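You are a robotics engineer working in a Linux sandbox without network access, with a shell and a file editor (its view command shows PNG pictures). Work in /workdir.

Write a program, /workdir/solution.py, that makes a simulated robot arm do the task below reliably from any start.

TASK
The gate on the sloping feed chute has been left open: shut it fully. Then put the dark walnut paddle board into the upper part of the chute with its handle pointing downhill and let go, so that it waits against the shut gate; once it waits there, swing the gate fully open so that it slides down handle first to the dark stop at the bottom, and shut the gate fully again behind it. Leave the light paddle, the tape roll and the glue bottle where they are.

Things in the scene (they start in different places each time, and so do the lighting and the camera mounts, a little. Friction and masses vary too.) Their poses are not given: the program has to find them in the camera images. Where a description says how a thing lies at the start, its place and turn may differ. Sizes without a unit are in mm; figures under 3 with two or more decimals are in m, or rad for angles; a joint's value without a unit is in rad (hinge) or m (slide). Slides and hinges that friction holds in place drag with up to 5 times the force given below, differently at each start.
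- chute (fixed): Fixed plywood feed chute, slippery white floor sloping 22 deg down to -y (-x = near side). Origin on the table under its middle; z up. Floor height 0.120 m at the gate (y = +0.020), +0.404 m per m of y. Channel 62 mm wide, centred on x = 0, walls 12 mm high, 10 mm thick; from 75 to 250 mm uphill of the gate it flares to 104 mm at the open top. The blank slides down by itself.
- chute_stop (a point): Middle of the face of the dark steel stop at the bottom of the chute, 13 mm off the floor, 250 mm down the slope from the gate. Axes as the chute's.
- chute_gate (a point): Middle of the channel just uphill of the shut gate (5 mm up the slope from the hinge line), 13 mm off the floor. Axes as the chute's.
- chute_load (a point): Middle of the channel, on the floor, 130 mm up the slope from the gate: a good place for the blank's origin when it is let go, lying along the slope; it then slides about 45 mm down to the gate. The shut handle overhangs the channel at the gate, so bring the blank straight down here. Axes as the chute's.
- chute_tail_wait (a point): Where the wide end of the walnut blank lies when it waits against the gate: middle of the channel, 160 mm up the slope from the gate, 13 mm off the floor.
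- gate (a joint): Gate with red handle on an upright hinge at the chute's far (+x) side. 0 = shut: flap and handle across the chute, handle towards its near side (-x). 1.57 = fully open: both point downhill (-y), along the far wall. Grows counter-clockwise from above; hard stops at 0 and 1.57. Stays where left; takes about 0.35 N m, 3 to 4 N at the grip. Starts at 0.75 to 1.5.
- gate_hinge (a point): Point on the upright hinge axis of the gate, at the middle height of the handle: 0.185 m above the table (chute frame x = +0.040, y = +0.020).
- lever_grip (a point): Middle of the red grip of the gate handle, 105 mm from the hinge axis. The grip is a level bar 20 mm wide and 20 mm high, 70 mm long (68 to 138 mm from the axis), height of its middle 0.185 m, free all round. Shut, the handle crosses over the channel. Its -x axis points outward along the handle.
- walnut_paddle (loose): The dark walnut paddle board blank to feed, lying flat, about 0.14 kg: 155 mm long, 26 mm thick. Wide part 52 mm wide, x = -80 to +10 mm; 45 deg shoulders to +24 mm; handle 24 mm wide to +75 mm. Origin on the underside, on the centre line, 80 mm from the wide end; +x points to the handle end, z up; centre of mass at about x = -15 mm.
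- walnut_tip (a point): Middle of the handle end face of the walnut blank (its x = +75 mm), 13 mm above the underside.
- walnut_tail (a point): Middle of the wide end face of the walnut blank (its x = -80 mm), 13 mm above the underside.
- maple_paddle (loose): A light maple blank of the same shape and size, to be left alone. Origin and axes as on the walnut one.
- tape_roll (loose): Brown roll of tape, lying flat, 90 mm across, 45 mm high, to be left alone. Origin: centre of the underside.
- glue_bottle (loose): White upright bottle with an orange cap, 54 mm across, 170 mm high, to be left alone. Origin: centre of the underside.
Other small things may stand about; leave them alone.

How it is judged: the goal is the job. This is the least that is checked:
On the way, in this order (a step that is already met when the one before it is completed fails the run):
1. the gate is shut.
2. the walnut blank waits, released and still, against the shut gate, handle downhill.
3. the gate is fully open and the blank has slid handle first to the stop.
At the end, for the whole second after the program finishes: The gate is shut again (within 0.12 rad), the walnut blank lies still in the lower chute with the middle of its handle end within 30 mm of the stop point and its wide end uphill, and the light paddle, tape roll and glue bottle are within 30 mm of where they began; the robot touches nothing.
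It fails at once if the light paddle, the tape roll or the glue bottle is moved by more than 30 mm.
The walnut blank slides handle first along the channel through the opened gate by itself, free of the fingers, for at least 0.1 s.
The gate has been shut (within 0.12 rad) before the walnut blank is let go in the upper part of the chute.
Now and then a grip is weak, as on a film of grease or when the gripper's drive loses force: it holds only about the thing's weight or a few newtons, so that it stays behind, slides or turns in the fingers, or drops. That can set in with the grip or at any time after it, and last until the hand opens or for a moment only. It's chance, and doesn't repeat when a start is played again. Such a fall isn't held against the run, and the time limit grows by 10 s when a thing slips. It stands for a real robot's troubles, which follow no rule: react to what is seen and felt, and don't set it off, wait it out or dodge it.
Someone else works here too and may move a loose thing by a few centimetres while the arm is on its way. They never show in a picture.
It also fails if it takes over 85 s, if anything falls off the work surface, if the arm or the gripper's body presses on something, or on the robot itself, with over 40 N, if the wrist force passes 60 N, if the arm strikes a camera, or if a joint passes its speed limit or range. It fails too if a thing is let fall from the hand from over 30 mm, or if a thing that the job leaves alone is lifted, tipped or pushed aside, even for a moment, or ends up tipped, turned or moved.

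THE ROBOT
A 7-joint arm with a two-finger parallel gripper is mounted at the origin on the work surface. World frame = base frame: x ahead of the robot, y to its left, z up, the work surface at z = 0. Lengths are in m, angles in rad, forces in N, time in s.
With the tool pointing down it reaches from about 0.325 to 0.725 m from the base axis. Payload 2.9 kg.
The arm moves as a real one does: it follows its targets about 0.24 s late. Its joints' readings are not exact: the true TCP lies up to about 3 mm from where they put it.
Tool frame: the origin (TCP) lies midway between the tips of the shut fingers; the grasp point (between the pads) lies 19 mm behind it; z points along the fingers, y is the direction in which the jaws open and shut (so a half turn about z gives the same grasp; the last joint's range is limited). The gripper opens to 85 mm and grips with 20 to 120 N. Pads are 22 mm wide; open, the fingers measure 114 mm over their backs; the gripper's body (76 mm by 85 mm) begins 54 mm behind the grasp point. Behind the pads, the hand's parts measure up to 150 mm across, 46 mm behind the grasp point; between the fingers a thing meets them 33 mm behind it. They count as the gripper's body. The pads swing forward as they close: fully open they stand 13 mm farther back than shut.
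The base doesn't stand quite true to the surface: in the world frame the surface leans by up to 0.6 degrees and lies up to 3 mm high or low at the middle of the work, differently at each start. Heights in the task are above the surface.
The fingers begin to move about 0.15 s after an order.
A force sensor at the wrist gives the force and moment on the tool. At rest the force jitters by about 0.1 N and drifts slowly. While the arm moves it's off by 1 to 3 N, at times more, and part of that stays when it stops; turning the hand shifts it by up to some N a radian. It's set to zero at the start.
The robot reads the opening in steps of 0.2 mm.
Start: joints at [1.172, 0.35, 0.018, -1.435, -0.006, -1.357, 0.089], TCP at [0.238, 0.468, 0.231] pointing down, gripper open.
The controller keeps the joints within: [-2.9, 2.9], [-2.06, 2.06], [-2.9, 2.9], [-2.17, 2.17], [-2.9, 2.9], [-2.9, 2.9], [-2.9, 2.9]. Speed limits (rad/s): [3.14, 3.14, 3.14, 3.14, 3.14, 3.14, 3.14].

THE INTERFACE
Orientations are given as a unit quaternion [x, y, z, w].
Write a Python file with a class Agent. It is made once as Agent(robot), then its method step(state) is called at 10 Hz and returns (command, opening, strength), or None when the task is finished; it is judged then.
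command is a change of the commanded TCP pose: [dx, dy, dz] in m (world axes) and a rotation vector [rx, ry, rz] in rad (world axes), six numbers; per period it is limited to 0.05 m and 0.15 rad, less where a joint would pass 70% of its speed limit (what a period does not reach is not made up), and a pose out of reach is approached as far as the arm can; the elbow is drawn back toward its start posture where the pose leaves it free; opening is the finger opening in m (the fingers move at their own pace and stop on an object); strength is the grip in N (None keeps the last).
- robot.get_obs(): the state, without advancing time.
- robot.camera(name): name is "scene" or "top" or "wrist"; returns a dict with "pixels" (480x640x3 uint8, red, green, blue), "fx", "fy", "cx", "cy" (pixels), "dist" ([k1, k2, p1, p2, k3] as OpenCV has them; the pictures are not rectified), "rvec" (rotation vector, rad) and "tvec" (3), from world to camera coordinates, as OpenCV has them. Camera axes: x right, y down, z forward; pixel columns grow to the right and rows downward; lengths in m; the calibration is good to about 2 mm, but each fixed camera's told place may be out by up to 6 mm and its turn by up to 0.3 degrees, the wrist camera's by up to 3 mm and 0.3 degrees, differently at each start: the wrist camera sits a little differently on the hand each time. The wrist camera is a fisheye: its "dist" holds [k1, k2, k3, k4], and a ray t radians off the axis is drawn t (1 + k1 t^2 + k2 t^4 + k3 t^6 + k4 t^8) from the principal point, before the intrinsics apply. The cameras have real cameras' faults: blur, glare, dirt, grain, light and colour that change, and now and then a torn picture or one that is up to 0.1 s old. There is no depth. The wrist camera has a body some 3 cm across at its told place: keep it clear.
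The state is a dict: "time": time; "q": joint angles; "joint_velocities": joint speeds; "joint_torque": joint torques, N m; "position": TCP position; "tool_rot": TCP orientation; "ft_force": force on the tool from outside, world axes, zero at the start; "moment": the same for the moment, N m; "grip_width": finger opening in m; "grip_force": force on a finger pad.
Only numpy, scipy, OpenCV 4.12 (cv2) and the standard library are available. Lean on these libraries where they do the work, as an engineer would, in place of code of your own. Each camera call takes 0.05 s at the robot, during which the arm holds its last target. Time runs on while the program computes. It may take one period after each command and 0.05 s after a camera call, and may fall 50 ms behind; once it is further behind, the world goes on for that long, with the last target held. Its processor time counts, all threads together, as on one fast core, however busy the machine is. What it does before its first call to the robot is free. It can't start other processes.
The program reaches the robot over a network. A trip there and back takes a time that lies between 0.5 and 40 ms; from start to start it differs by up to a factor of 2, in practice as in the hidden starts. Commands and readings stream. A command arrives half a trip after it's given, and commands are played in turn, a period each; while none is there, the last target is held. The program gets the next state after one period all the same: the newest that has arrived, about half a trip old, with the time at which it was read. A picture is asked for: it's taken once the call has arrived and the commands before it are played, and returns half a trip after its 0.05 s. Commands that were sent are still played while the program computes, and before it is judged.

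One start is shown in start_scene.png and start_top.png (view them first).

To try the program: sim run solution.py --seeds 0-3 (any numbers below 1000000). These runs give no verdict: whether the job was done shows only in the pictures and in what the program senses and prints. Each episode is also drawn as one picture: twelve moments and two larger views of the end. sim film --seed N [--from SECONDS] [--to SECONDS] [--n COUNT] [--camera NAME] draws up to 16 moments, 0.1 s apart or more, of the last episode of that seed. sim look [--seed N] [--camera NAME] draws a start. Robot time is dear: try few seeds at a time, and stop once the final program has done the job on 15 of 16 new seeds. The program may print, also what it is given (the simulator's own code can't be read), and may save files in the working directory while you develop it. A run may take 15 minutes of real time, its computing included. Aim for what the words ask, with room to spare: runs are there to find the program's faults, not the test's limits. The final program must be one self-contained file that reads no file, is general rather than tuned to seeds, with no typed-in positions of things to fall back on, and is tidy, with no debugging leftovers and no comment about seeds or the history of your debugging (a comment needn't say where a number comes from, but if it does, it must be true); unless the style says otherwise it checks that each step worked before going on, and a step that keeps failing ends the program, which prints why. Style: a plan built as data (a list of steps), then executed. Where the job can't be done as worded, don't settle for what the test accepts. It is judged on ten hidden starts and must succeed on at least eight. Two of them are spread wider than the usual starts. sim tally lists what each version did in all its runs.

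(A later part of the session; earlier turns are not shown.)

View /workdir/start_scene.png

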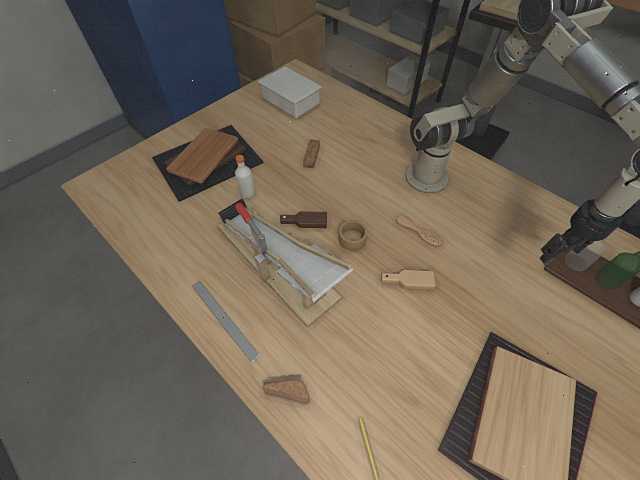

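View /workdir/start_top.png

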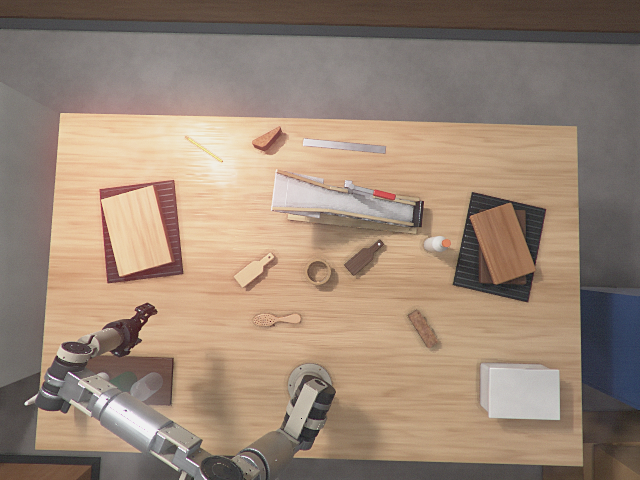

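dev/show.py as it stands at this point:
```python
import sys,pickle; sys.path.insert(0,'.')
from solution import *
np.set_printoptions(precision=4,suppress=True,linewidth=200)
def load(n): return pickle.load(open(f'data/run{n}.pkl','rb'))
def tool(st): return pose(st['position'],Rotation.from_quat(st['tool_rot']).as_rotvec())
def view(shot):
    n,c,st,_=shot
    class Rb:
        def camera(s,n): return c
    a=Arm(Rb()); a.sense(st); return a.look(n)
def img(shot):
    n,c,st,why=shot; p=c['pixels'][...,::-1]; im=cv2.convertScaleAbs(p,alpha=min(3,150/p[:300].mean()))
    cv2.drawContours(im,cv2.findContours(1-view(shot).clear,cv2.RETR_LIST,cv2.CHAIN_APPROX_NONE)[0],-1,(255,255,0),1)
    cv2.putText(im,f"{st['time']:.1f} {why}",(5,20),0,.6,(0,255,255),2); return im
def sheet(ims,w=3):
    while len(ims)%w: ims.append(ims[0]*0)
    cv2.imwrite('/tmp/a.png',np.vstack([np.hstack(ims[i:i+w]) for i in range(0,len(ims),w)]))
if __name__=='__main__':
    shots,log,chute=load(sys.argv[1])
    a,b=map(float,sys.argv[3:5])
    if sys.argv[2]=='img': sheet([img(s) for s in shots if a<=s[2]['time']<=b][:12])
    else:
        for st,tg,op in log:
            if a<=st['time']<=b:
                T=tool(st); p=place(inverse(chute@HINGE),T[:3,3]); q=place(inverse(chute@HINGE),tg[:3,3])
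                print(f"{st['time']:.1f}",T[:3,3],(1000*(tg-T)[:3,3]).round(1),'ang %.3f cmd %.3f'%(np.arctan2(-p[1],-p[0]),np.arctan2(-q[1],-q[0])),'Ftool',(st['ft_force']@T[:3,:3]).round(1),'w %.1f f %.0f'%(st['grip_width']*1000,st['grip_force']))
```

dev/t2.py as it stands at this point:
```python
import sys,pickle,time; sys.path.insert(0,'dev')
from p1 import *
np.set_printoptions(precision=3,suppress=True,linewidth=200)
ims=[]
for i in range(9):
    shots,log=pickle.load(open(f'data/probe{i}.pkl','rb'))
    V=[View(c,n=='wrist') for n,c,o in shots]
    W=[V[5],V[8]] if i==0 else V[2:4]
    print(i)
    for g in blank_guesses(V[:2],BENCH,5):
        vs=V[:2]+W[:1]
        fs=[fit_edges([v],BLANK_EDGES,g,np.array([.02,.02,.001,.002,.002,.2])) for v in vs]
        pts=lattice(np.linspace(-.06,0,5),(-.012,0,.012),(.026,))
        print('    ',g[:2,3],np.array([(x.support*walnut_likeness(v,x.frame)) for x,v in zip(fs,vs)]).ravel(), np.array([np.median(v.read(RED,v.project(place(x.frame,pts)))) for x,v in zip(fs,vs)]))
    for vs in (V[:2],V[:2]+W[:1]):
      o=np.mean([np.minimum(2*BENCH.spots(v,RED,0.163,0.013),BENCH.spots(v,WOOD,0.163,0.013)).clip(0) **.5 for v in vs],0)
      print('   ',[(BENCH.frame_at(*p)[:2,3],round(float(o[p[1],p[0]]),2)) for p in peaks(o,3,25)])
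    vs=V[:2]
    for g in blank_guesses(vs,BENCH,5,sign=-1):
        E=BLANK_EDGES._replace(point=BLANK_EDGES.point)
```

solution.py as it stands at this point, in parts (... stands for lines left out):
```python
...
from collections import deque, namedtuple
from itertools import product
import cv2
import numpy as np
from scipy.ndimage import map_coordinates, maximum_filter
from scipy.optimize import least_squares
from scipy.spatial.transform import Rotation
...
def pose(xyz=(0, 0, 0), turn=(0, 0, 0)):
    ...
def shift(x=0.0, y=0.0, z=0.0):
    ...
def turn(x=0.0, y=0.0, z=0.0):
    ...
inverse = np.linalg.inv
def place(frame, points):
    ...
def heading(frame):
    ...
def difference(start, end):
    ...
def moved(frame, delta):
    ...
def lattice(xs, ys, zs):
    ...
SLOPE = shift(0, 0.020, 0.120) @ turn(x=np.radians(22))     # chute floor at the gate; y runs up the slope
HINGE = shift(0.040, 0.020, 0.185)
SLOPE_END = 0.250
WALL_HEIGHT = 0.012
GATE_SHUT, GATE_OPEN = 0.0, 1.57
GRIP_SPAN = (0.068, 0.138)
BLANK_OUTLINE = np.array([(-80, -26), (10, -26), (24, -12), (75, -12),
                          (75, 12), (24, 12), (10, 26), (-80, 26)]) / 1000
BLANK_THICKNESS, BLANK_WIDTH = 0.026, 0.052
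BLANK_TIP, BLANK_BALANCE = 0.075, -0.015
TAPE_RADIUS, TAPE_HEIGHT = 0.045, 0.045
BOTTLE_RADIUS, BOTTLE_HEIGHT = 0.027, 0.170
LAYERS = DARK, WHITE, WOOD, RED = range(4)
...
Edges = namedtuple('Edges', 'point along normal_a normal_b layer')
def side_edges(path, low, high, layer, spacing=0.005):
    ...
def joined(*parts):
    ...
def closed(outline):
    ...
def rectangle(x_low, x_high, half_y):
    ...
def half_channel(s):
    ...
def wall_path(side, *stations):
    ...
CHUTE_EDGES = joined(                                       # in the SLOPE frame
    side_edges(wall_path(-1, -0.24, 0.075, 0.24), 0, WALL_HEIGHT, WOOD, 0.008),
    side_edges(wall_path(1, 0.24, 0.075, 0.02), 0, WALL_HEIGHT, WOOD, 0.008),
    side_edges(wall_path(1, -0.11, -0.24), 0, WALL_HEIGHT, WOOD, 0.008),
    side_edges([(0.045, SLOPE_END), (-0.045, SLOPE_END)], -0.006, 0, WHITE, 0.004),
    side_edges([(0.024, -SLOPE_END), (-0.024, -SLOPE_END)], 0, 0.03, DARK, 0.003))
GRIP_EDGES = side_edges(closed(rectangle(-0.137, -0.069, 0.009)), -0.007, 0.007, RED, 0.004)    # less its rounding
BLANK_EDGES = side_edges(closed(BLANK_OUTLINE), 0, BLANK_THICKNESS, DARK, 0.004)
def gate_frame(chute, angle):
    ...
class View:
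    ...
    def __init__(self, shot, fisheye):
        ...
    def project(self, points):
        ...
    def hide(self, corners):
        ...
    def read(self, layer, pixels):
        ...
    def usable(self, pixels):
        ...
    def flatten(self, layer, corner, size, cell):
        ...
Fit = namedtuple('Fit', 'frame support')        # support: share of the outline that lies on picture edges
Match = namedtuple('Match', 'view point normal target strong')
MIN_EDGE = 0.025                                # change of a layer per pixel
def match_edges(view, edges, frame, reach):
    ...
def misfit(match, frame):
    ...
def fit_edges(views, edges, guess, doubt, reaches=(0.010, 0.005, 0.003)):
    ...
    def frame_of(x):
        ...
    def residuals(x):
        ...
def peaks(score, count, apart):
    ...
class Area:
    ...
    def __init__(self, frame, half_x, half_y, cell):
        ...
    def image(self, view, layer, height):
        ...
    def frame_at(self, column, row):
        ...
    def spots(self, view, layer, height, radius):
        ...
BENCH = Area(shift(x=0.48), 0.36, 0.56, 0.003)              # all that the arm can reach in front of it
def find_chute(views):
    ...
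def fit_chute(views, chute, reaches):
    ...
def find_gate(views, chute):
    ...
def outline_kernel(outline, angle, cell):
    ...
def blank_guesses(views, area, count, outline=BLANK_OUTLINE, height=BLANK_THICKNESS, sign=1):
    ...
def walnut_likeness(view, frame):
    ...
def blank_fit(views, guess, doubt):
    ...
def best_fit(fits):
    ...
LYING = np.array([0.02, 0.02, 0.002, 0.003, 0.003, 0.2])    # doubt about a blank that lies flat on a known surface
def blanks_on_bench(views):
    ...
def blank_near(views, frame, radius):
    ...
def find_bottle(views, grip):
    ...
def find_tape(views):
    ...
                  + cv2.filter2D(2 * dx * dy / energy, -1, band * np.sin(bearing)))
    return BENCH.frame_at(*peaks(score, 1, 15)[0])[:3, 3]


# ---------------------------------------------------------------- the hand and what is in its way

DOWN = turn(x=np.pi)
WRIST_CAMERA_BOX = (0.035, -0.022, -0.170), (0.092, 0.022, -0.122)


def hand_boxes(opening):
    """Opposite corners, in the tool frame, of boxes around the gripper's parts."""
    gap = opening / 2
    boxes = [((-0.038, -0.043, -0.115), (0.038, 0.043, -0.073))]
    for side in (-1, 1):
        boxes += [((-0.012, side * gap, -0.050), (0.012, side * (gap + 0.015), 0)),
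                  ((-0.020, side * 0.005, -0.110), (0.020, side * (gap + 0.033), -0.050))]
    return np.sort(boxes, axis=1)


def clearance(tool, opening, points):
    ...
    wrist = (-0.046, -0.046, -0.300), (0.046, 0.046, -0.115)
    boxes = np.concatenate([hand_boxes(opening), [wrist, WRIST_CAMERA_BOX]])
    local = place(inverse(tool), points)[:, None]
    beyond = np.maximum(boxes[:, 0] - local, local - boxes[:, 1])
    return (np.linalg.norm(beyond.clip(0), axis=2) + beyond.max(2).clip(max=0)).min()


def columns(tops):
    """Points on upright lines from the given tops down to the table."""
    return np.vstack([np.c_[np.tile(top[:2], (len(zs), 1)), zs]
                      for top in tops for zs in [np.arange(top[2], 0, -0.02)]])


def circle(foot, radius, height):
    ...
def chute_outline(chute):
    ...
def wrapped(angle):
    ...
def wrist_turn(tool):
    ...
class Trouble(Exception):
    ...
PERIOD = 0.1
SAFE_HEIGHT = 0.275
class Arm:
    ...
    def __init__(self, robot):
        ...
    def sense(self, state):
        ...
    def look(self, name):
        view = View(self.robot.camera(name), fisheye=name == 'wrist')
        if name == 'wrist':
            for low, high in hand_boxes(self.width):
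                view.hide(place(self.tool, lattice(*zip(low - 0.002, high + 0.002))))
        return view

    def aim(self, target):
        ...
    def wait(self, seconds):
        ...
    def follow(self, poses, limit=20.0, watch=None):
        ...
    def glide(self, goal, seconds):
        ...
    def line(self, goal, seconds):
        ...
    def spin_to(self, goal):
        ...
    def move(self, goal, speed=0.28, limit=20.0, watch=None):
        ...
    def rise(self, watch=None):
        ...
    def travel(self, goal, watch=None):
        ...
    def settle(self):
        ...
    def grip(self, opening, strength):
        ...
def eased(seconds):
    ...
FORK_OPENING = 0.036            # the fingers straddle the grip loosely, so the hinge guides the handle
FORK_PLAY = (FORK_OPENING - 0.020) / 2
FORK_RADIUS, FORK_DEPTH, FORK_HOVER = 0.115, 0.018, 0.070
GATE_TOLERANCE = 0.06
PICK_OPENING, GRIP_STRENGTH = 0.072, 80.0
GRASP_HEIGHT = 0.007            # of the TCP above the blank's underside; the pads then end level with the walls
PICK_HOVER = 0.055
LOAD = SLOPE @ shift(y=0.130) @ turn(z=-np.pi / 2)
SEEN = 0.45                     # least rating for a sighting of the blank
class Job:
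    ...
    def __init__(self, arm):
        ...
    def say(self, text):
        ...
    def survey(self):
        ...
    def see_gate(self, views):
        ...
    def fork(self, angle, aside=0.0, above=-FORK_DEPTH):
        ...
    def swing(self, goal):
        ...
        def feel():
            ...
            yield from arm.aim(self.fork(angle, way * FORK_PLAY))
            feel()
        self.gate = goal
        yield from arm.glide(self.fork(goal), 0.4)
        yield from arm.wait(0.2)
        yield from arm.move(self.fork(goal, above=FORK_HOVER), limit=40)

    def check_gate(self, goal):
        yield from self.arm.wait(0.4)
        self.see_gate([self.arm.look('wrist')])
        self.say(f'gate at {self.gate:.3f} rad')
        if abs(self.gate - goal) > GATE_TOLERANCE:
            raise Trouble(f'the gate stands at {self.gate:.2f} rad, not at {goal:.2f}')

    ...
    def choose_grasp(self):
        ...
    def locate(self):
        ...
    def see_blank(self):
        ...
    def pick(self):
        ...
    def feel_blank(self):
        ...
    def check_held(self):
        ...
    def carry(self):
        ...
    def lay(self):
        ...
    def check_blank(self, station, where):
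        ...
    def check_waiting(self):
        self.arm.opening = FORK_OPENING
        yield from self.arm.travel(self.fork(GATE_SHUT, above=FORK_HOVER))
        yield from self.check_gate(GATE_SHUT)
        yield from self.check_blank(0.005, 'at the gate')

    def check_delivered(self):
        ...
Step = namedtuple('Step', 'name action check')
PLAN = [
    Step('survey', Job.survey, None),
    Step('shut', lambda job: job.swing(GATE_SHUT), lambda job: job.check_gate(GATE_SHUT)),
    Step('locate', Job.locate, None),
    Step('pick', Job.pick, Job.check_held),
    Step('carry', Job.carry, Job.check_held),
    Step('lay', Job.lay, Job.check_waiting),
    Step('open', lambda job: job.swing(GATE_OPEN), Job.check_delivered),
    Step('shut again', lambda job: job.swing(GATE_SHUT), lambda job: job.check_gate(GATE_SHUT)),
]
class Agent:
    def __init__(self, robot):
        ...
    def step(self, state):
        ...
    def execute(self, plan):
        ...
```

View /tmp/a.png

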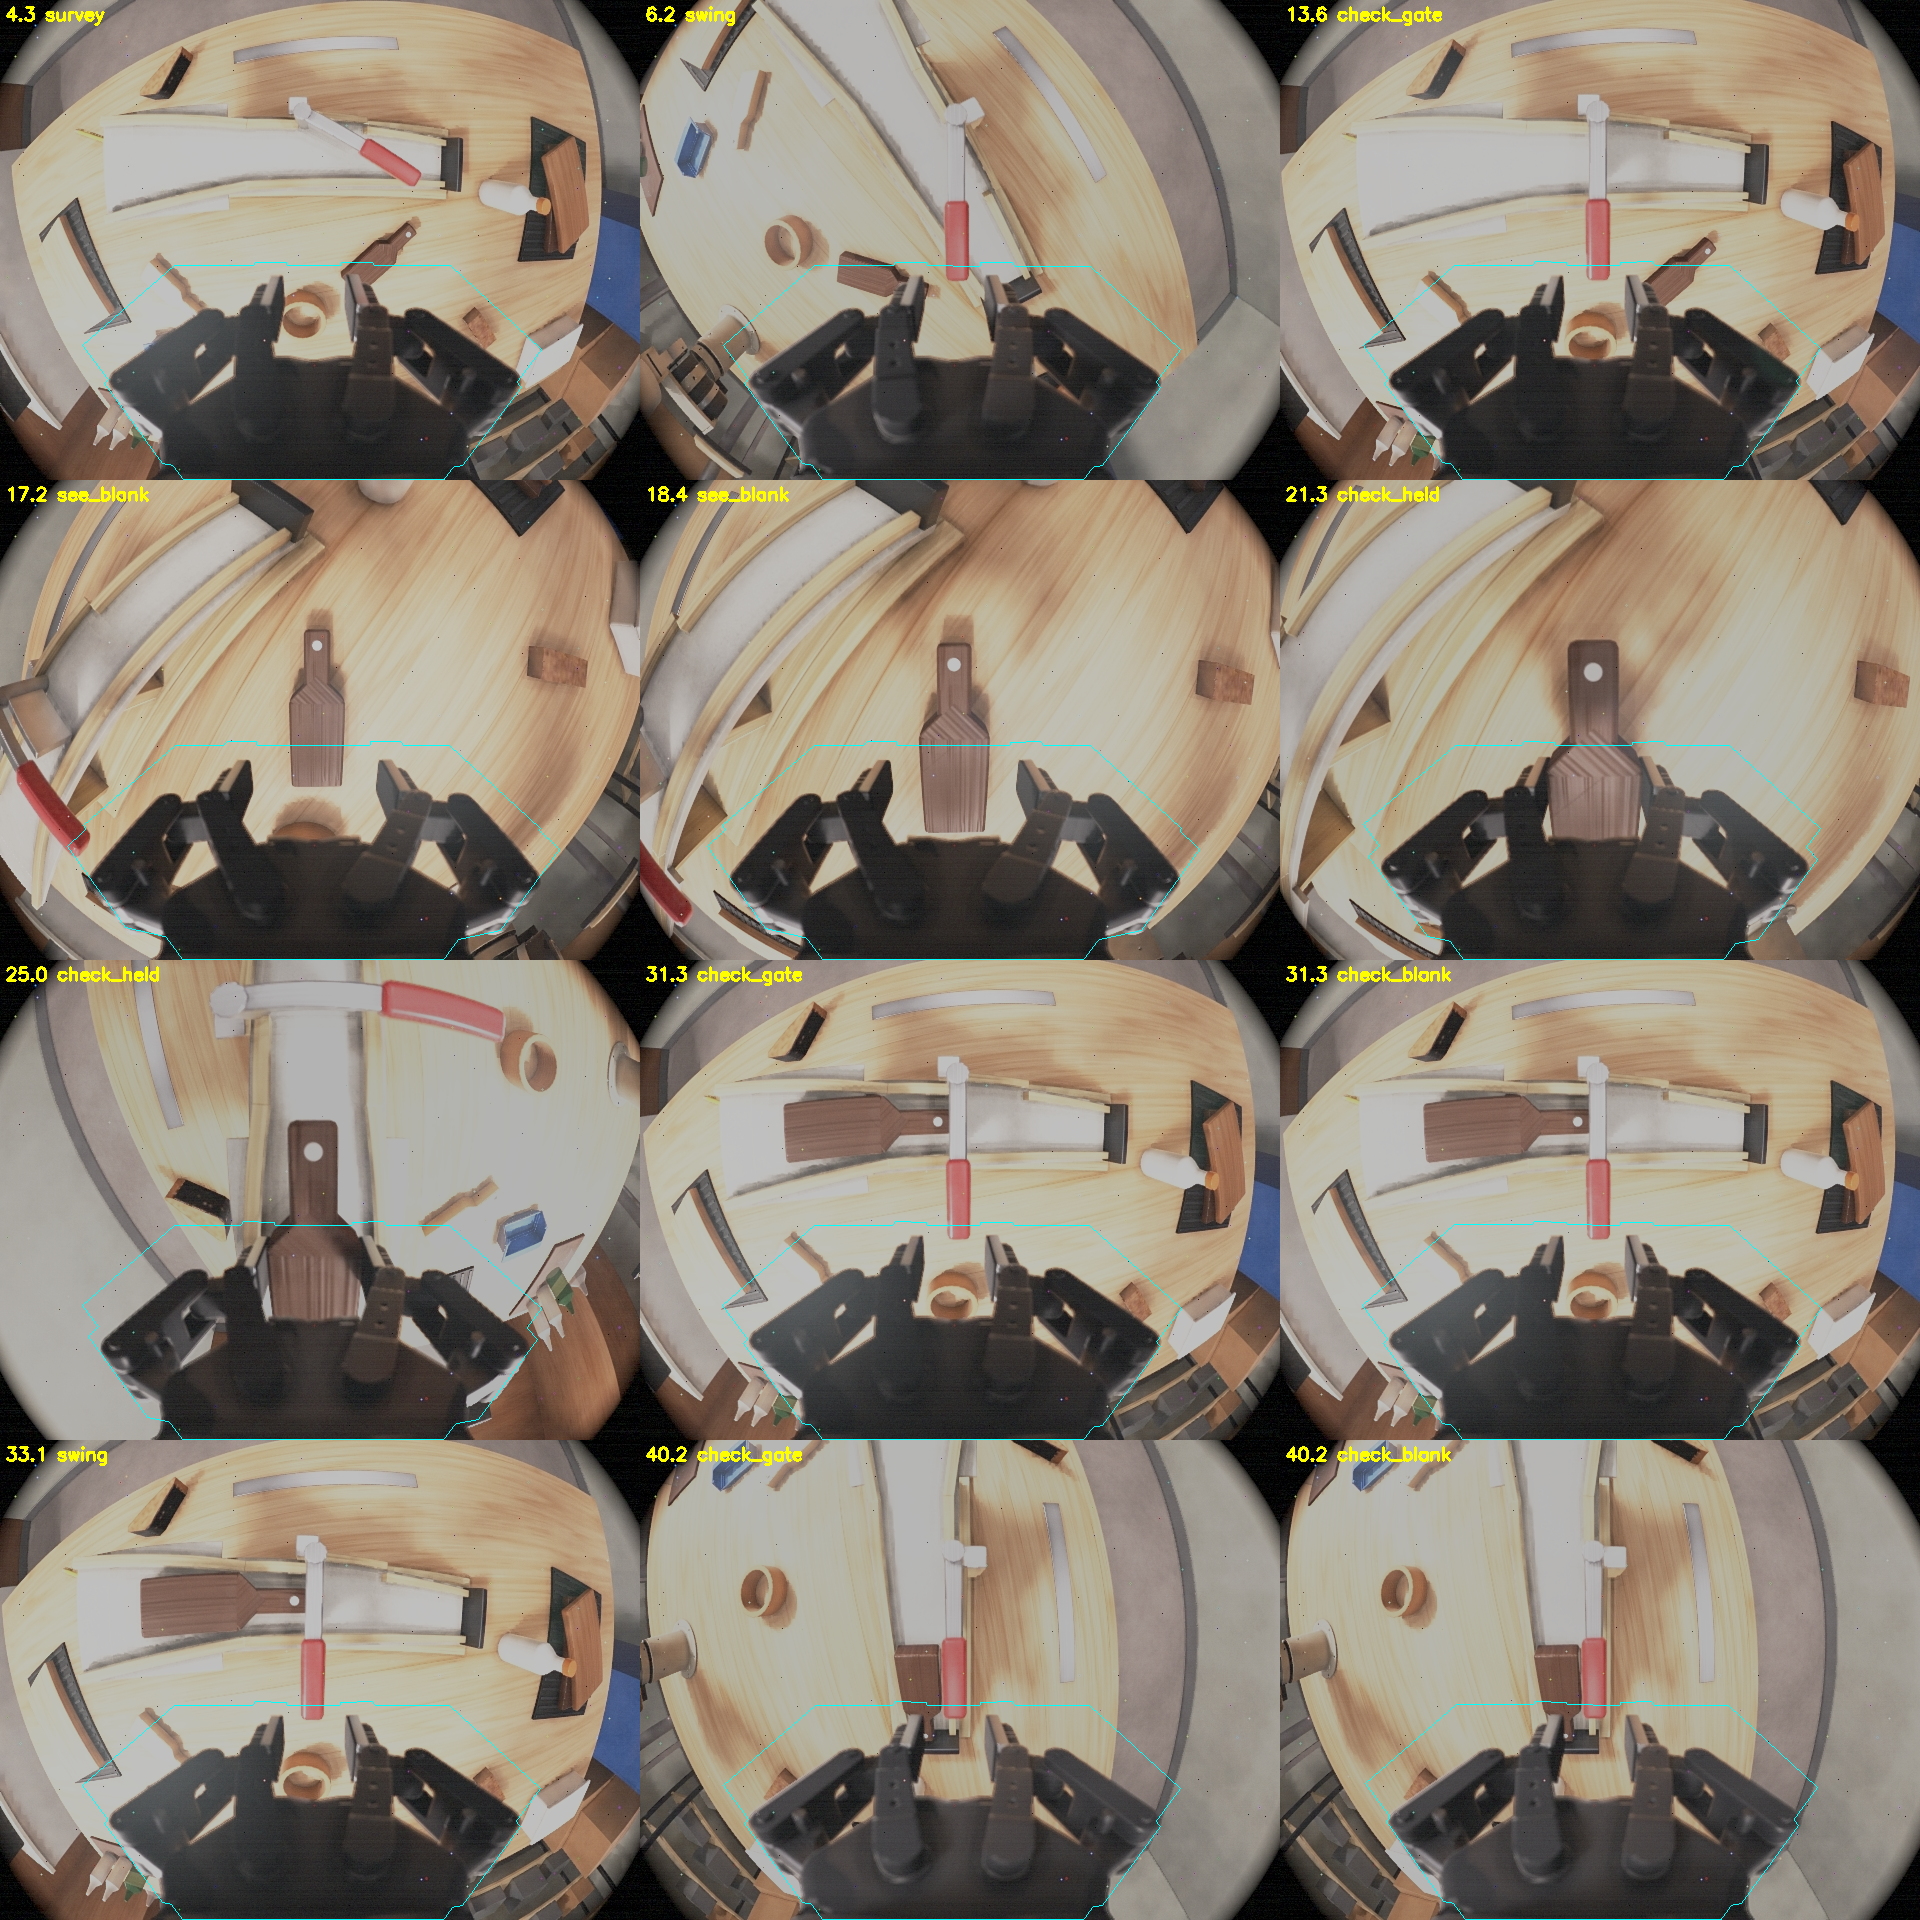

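```bash
cd /workdir; python3 - <<'E'
s=open('dev/p2.py').read()
a=s.index('def hand_boxes'); b=s.index('def columns')
s=s[:a]+'''def hand_in_picture(opening):
    """Corners, in the tool frame, of convex solids that cover the hand as the wrist camera sees it."""
    gap = opening / 2
    solids = [lattice((-0.034, 0.034), (-0.045, 0.045), (-0.125, -0.096))]
    for side in (-1, 1):
        solids += [lattice((-0.013, 0.013), (side * (gap - 0.002), side * (gap + 0.012)), (-0.045, -0.001)),
                   np.vstack([lattice((-0.018, 0.018), (side * (gap - 0.001), side * (gap + 0.034)), (-0.045,)),
                              lattice((-0.021, 0.021), (side * 0.006, side * 0.075), (-0.105,))])]
    return solids


def clearance(tool, opening, points):
    """Least distance to any of the points from boxes around the fingers, links, body, wrist and camera."""
    gap = opening / 2
    boxes = np.array([((-0.012, gap, -0.050), (0.012, gap + 0.015, 0)),
                      ((-0.020, 0, -0.110), (0.020, gap + 0.033, -0.050)),
                      ((-0.038, 0, -0.115), (0.038, 0.043, -0.073)),
                      ((-0.046, 0, -0.300), (0.046, 0.046, -0.115)),
                      ((0.035, 0, -0.170), (0.092, 0.022, -0.122))])
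    local = place(inverse(tool), points)[:, None]
    local[..., 1] = np.abs(local[..., 1])
    beyond = np.maximum(boxes[:, 0] - local, local - boxes[:, 1])
    return np.min(np.linalg.norm(beyond.clip(0), axis=2) + beyond.max(2).clip(max=0), initial=np.inf)


'''+s[b:]
s=s.replace("WRIST_CAMERA_BOX = (0.035, -0.022, -0.170), (0.092, 0.022, -0.122)\n","")
s=s.replace('''            for low, high in hand_boxes(self.width):
                view.hide(place(self.tool, lattice(*zip(low - 0.002, high + 0.002))))''','''            for solid in hand_in_picture(self.width):
                view.hide(place(self.tool, solid))''')
open('dev/p2.py','w').write(s)
E
cat dev/p1.py dev/p2.py > solution.py
cat > dev/t3.py <<'E'
import sys; sys.path.insert(0,'dev')
from show import *
def draw(img,view,edges,frame,k,col):
    m=match_edges(view,edges,frame,0.003)
    if len(m.point):
        for p,e,s in zip(view.project(place(frame,m.point)),misfit(m,frame),m.strong):
            cv2.circle(img,tuple(np.int32((p+.5)*k)),1,col if abs(e)<1.5 and s else (0,0,255),-1)
if __name__=='__main__':
  shots,log,chute=load(9)
  ims=[]
  for i,s in enumerate(shots):
    v=view(s); 
    if s[3] in('survey','swing','check_gate'):
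        f=fit_chute([v],chute,(0.008,0.004,0.003)); print(s[2]['time'],s[0],difference(chute,f.frame),f.support,find_gate([v],chute),find_gate([v],f.frame))
  for i in (4,6,7,8):
    s=shots[i]; v=view(s); im=cv2.resize(img(s),None,fx=2,fy=2)
    if i==4:
        draw(im,v,CHUTE_EDGES,chute@SLOPE,2,(0,160,0)); draw(im,v,GRIP_EDGES,gate_frame(chute,0),2,(255,0,0))
        for z in (0,0.01,0.015): cv2.circle(im,tuple(np.int32((v.project(place(chute@HINGE,[[0,0,z]]))[0]+.5)*2)),2,(0,0,255),-1)
    elif i==6:
        f=blank_near([v],shift(0.45,-0.145),0.05); print(f.frame[:3,3],f.support); b=f.frame; draw(im,v,BLANK_EDGES,b,2,(0,255,0))
        for j in (5,6):
            print('free z',fit_edges([view(shots[j])],BLANK_EDGES,b,np.array([.02,.02,.01,.003,.003,.2])).frame[:3,3])
    else:
        h=inverse(shift(BLANK_BALANCE,0,0.005)@DOWN); T=tool(s[2])
        f=fit_edges([v],BLANK_EDGES,T@h,np.array([0.01, 0.002, 0.005, 0.005, 0.2, 0.01]),(0.006,0.004,0.002)); print(f.support,difference(h,inverse(T)@f.frame)); draw(im,v,BLANK_EDGES,f.frame,2,(0,255,0))
    ims.append(im[140:860,150:1130])
  sheet(ims,2)
E
python3 dev/t3.py
```

View /tmp/a.png

```text
0.0 top [ 0.0031 -0.0031 -0.0023 -0.0031  0.0007 -0.0028] 1.0 (np.float64(1.1067240799394316), np.float64(1.0)) (np.float64(1.0746461271412504), np.float64(1.0))
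0.0 scene [-0.0099 -0.0047 -0.0026 -0.0033  0.0008  0.0007] 0.971830985915493 (np.float64(1.0460528615875095), np.float64(0.9047619047619048)) (np.float64(1.0926505843640648), np.float64(0.9047619047619048))
4.2833 wrist [-0.0015 -0.0008 -0.0001 -0.0006  0.0002 -0.0015] 0.8028169014084507 (np.float64(1.0584268781176085), np.float64(1.0)) (np.float64(1.0663403603040913), np.float64(1.0))
6.15 wrist [-0.0032 -0.0063 -0.0059 -0.0011  0.0004 -0.0013] 0.8125 (np.float64(1.074302651363411), np.float64(0.9047619047619048)) (np.float64(1.0625182682093917), np.float64(0.9761904761904762))
13.6083 wrist [-0.0027  0.0001 -0.     -0.0025  0.0006  0.0053] 0.7816901408450704 (np.float64(0.02892823653119565), np.float64(0.7380952380952381)) (np.float64(0.02756831013145445), np.float64(0.8571428571428571))
31.2917 wrist [-0.0027 -0.0001 -0.0001 -0.0011  0.0004  0.0039] 0.8661971830985915 (np.float64(0.027826723914858627), np.float64(0.7857142857142857)) (np.float64(0.023238974231184074), np.float64(0.8571428571428571))
33.1083 wrist [-0.0028 -0.      0.0001 -0.0017  0.0004  0.0033] 0.8873239436619719 (np.float64(0.02719789863425783), np.float64(0.8095238095238095)) (np.float64(0.02469115626623276), np.float64(0.9047619047619048))
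40.175 wrist [-0.0045 -0.0064 -0.0066 -0.0011  0.0005 -0.0192] 0.5853658536585366 (np.float64(1.5700679432526126), np.float64(0.9047619047619048)) (np.float64(1.6150939672820663), np.float64(1.0))
41.4917 wrist [-0.0045 -0.0065 -0.0065 -0.001   0.0005 -0.0234] 0.5679012345679012 (np.float64(1.5694544341161096), np.float64(0.8333333333333334)) (np.float64(1.6185317665568442), np.float64(0.9761904761904762))
49.55 wrist [-0.0029  0.0004 -0.0005 -0.0022  0.0006  0.0035] 0.7112676056338029 (np.float64(0.027782419029443235), np.float64(0.7857142857142857)) (np.float64(0.029941504119372037), np.float64(0.8095238095238095))
[ 0.4616 -0.1596 -0.0005] 0.6475170399221032
free z [ 0.4616 -0.159  -0.0005]
free z [ 0.4616 -0.1596 -0.0009]
0.41304347826086957 [ 0.0036  0.0001  0.0015  0.0005 -0.0481 -0.0001]
0.45454545454545453 [-0.0016 -0.     -0.0004  0.0002 -0.1697 -0.0023]
```

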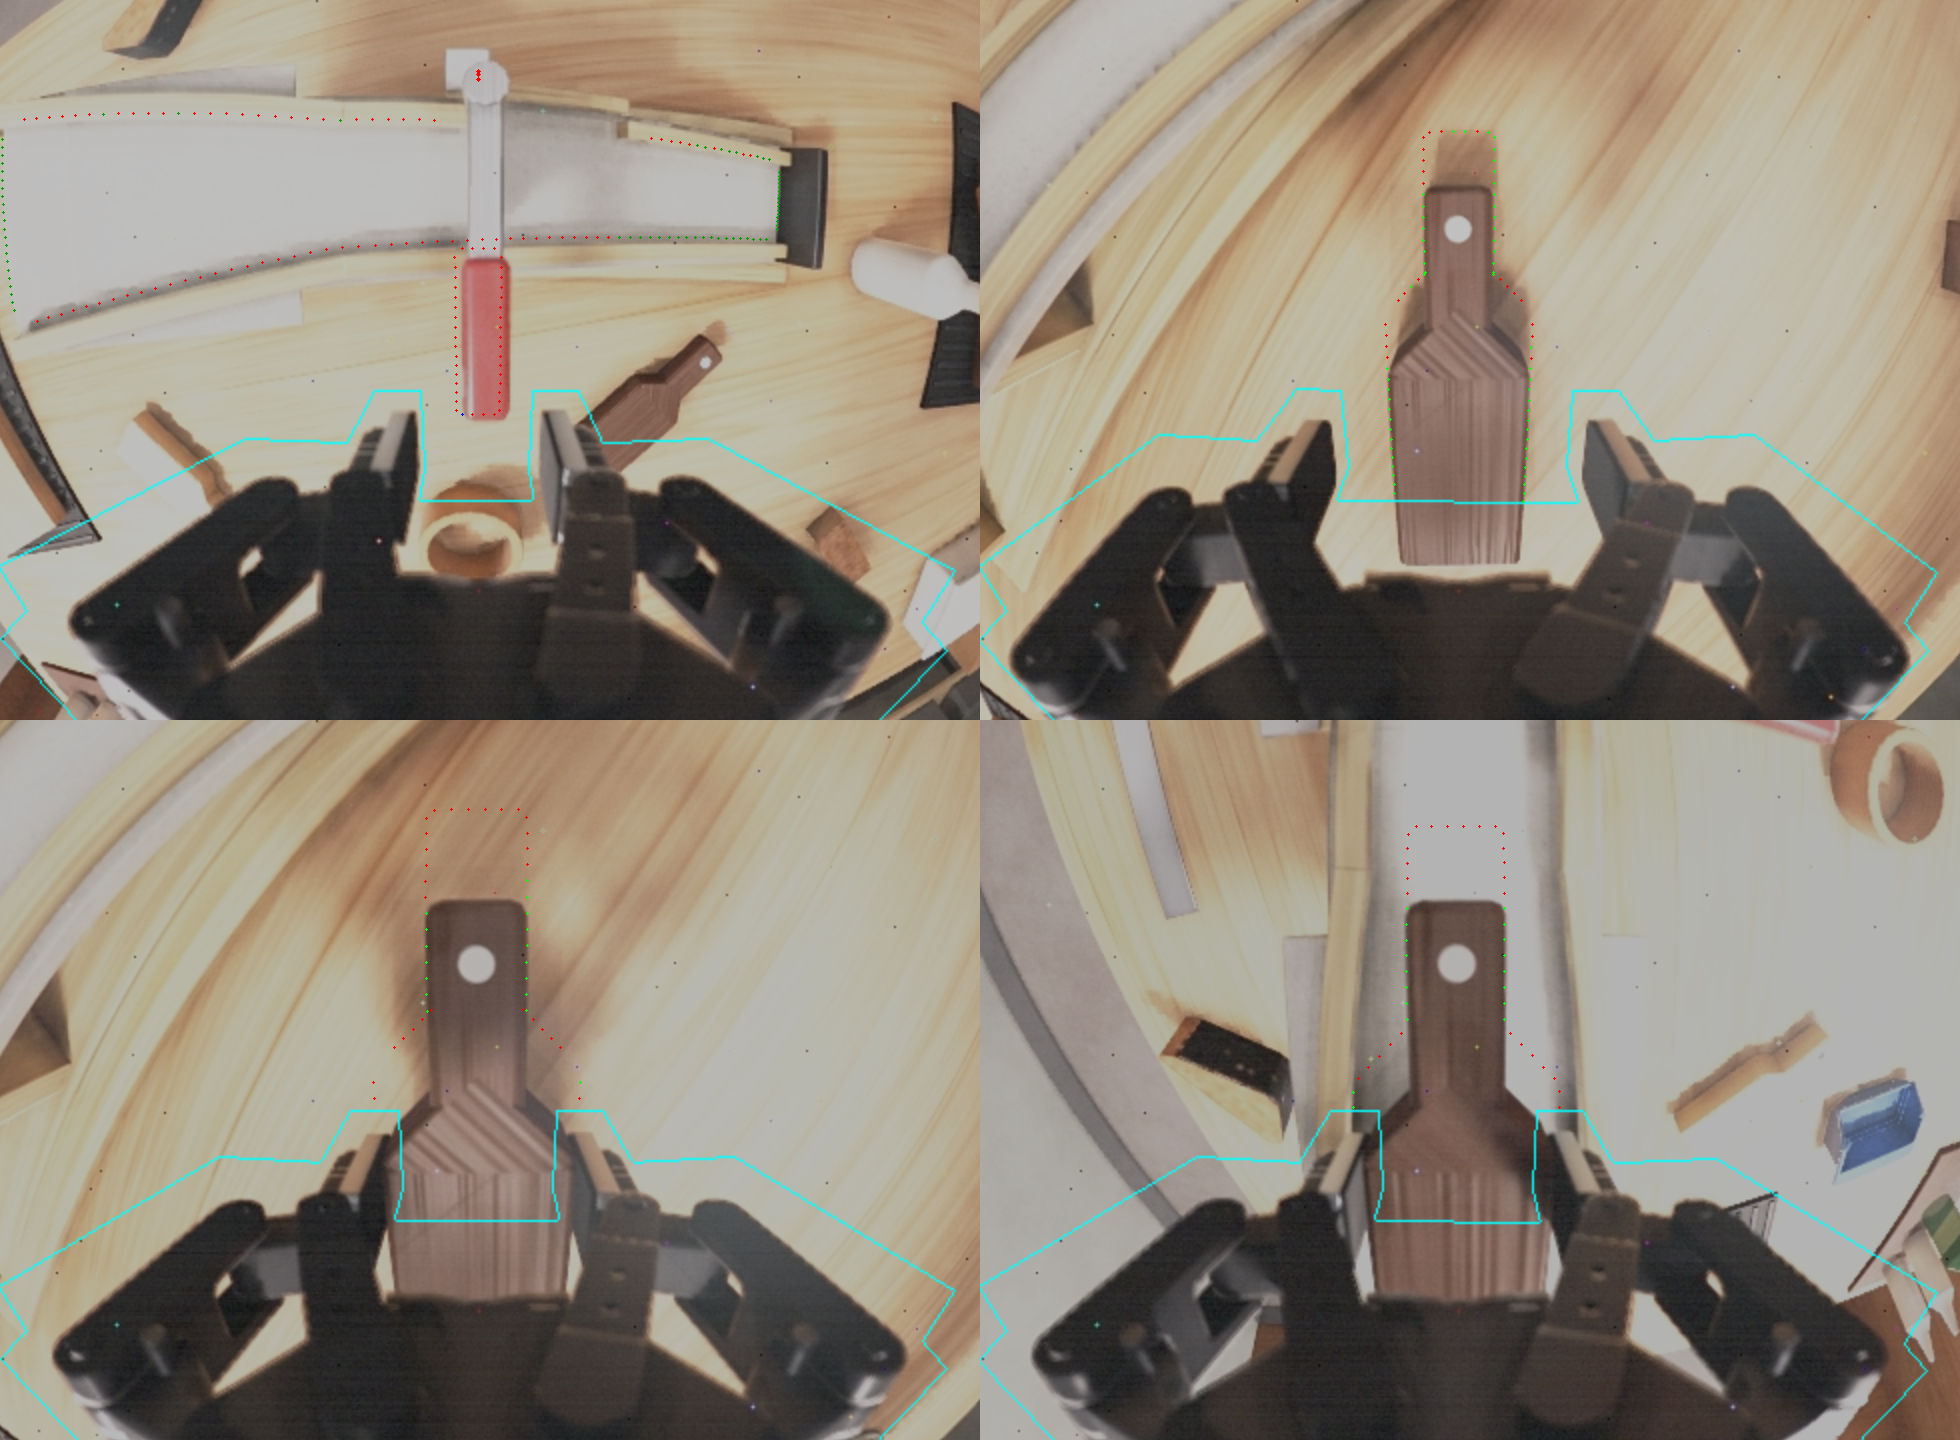

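```bash
cd /workdir; cat > dev/t4.py <<'E'
import sys; sys.path.insert(0,'dev')
from show import *
def tr(e,F): return Edges(place(F,e.point),*(v@F[:3,:3].T for v in e[1:4]),e.layer)
def sub(e,m): return Edges(*(c[m] for c in e))
C=CHUTE_EDGES
res=[]
for i in range(9):
    shots,log=pickle.load(open(f'data/probe{i}.pkl','rb'))
    V=[view((n,c,o,'')) for n,c,o in shots]
    W=[V[5],V[8]] if i==0 else V[2:4]
    c=fit_chute(W,find_chute(V[:2]).frame,(0.012,0.006,0.003)).frame
    a,_=find_gate(W,c)
    out=[]
    for w in W:
      def off(e,F,ax):
        d=np.zeros(6); d[ax]=0.02
        f=fit_edges([w],e,F,d,(0.006,0.004)); return 1000*(inverse(F)@f.frame)[ax,3]
      ends=np.abs(GRIP_EDGES.normal_a[:,0])>.5
      out.append([off(sub(C,C.layer==WHITE),c@SLOPE,1),off(sub(C,C.layer==DARK),c@SLOPE,1),
        off(sub(C,(C.layer==WOOD)&(C.point[:,0]<0)),c@SLOPE,0),off(sub(C,(C.layer==WOOD)&(C.point[:,0]>0)),c@SLOPE,0),
        off(sub(GRIP_EDGES,GRIP_EDGES.normal_a[:,0]>.5),gate_frame(c,a),0),off(sub(GRIP_EDGES,GRIP_EDGES.normal_a[:,0]<-.5),gate_frame(c,a),0)])
    print(i,round(c[2,3]*1000,1),round(a,2),np.round(out,1).ravel()); res.append(np.ravel(out))
print(np.mean(res,0).round(1))
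E
python3 dev/t4.py
```

```text
0 3.4 1.07 [ 0.9  3.8  1.2 -2.3 -2.4 -0.7  2.8  1.6  2.3 -1.6 -0.8 -1.1]
1 -1.1 1.14 [ 0.7  2.9  0.4 -1.9  1.1  3.4  0.   1.4  1.9  0.6  1.5  2.3]
2 2.9 1.12 [-0.2 -0.4 -0.4 -0.2 -1.9 -0.9  0.   0.6  0.7  0.9 -1.2  1.5]
3 -2.0 0.8 [ 0.1 -0.6  0.2  0.2 -2.7 -1.4  0.   1.3 -0.  -0.6 -1.1 -1. ]
4 2.3 1.3 [ 0.2  1.3 -0.4 -0.7 -1.7  2.6  0.7  3.   1.  -0.2  0.2  3.3]
5 1.3 1.44 [-0.4 -0.5 -0.5  0.5 -5.6 -1.7 -0.  -1.4 -0.5  0.7 -5.7 -3.8]
6 -0.2 1.44 [ 0.1  1.4 -0.2 -0.2 -4.5  3.  -0.4 -0.   0.1  0.3 -5.   0. ]
7 5.5 0.95 [ 0.2  1.5 -0.1 -0.6  0.5  1.7 -0.  -0.3  0.6  1.  -0.2  0.5]
8 0.8 1.09 [ 0.4  0.8  0.5  0.1  0.2  1.6  0.  -2.1 -0.7 -0.8 -2.4 -2.2]
[ 0.2  1.1  0.1 -0.6 -1.9  0.9  0.3  0.4  0.6  0.  -1.6 -0.1]
```

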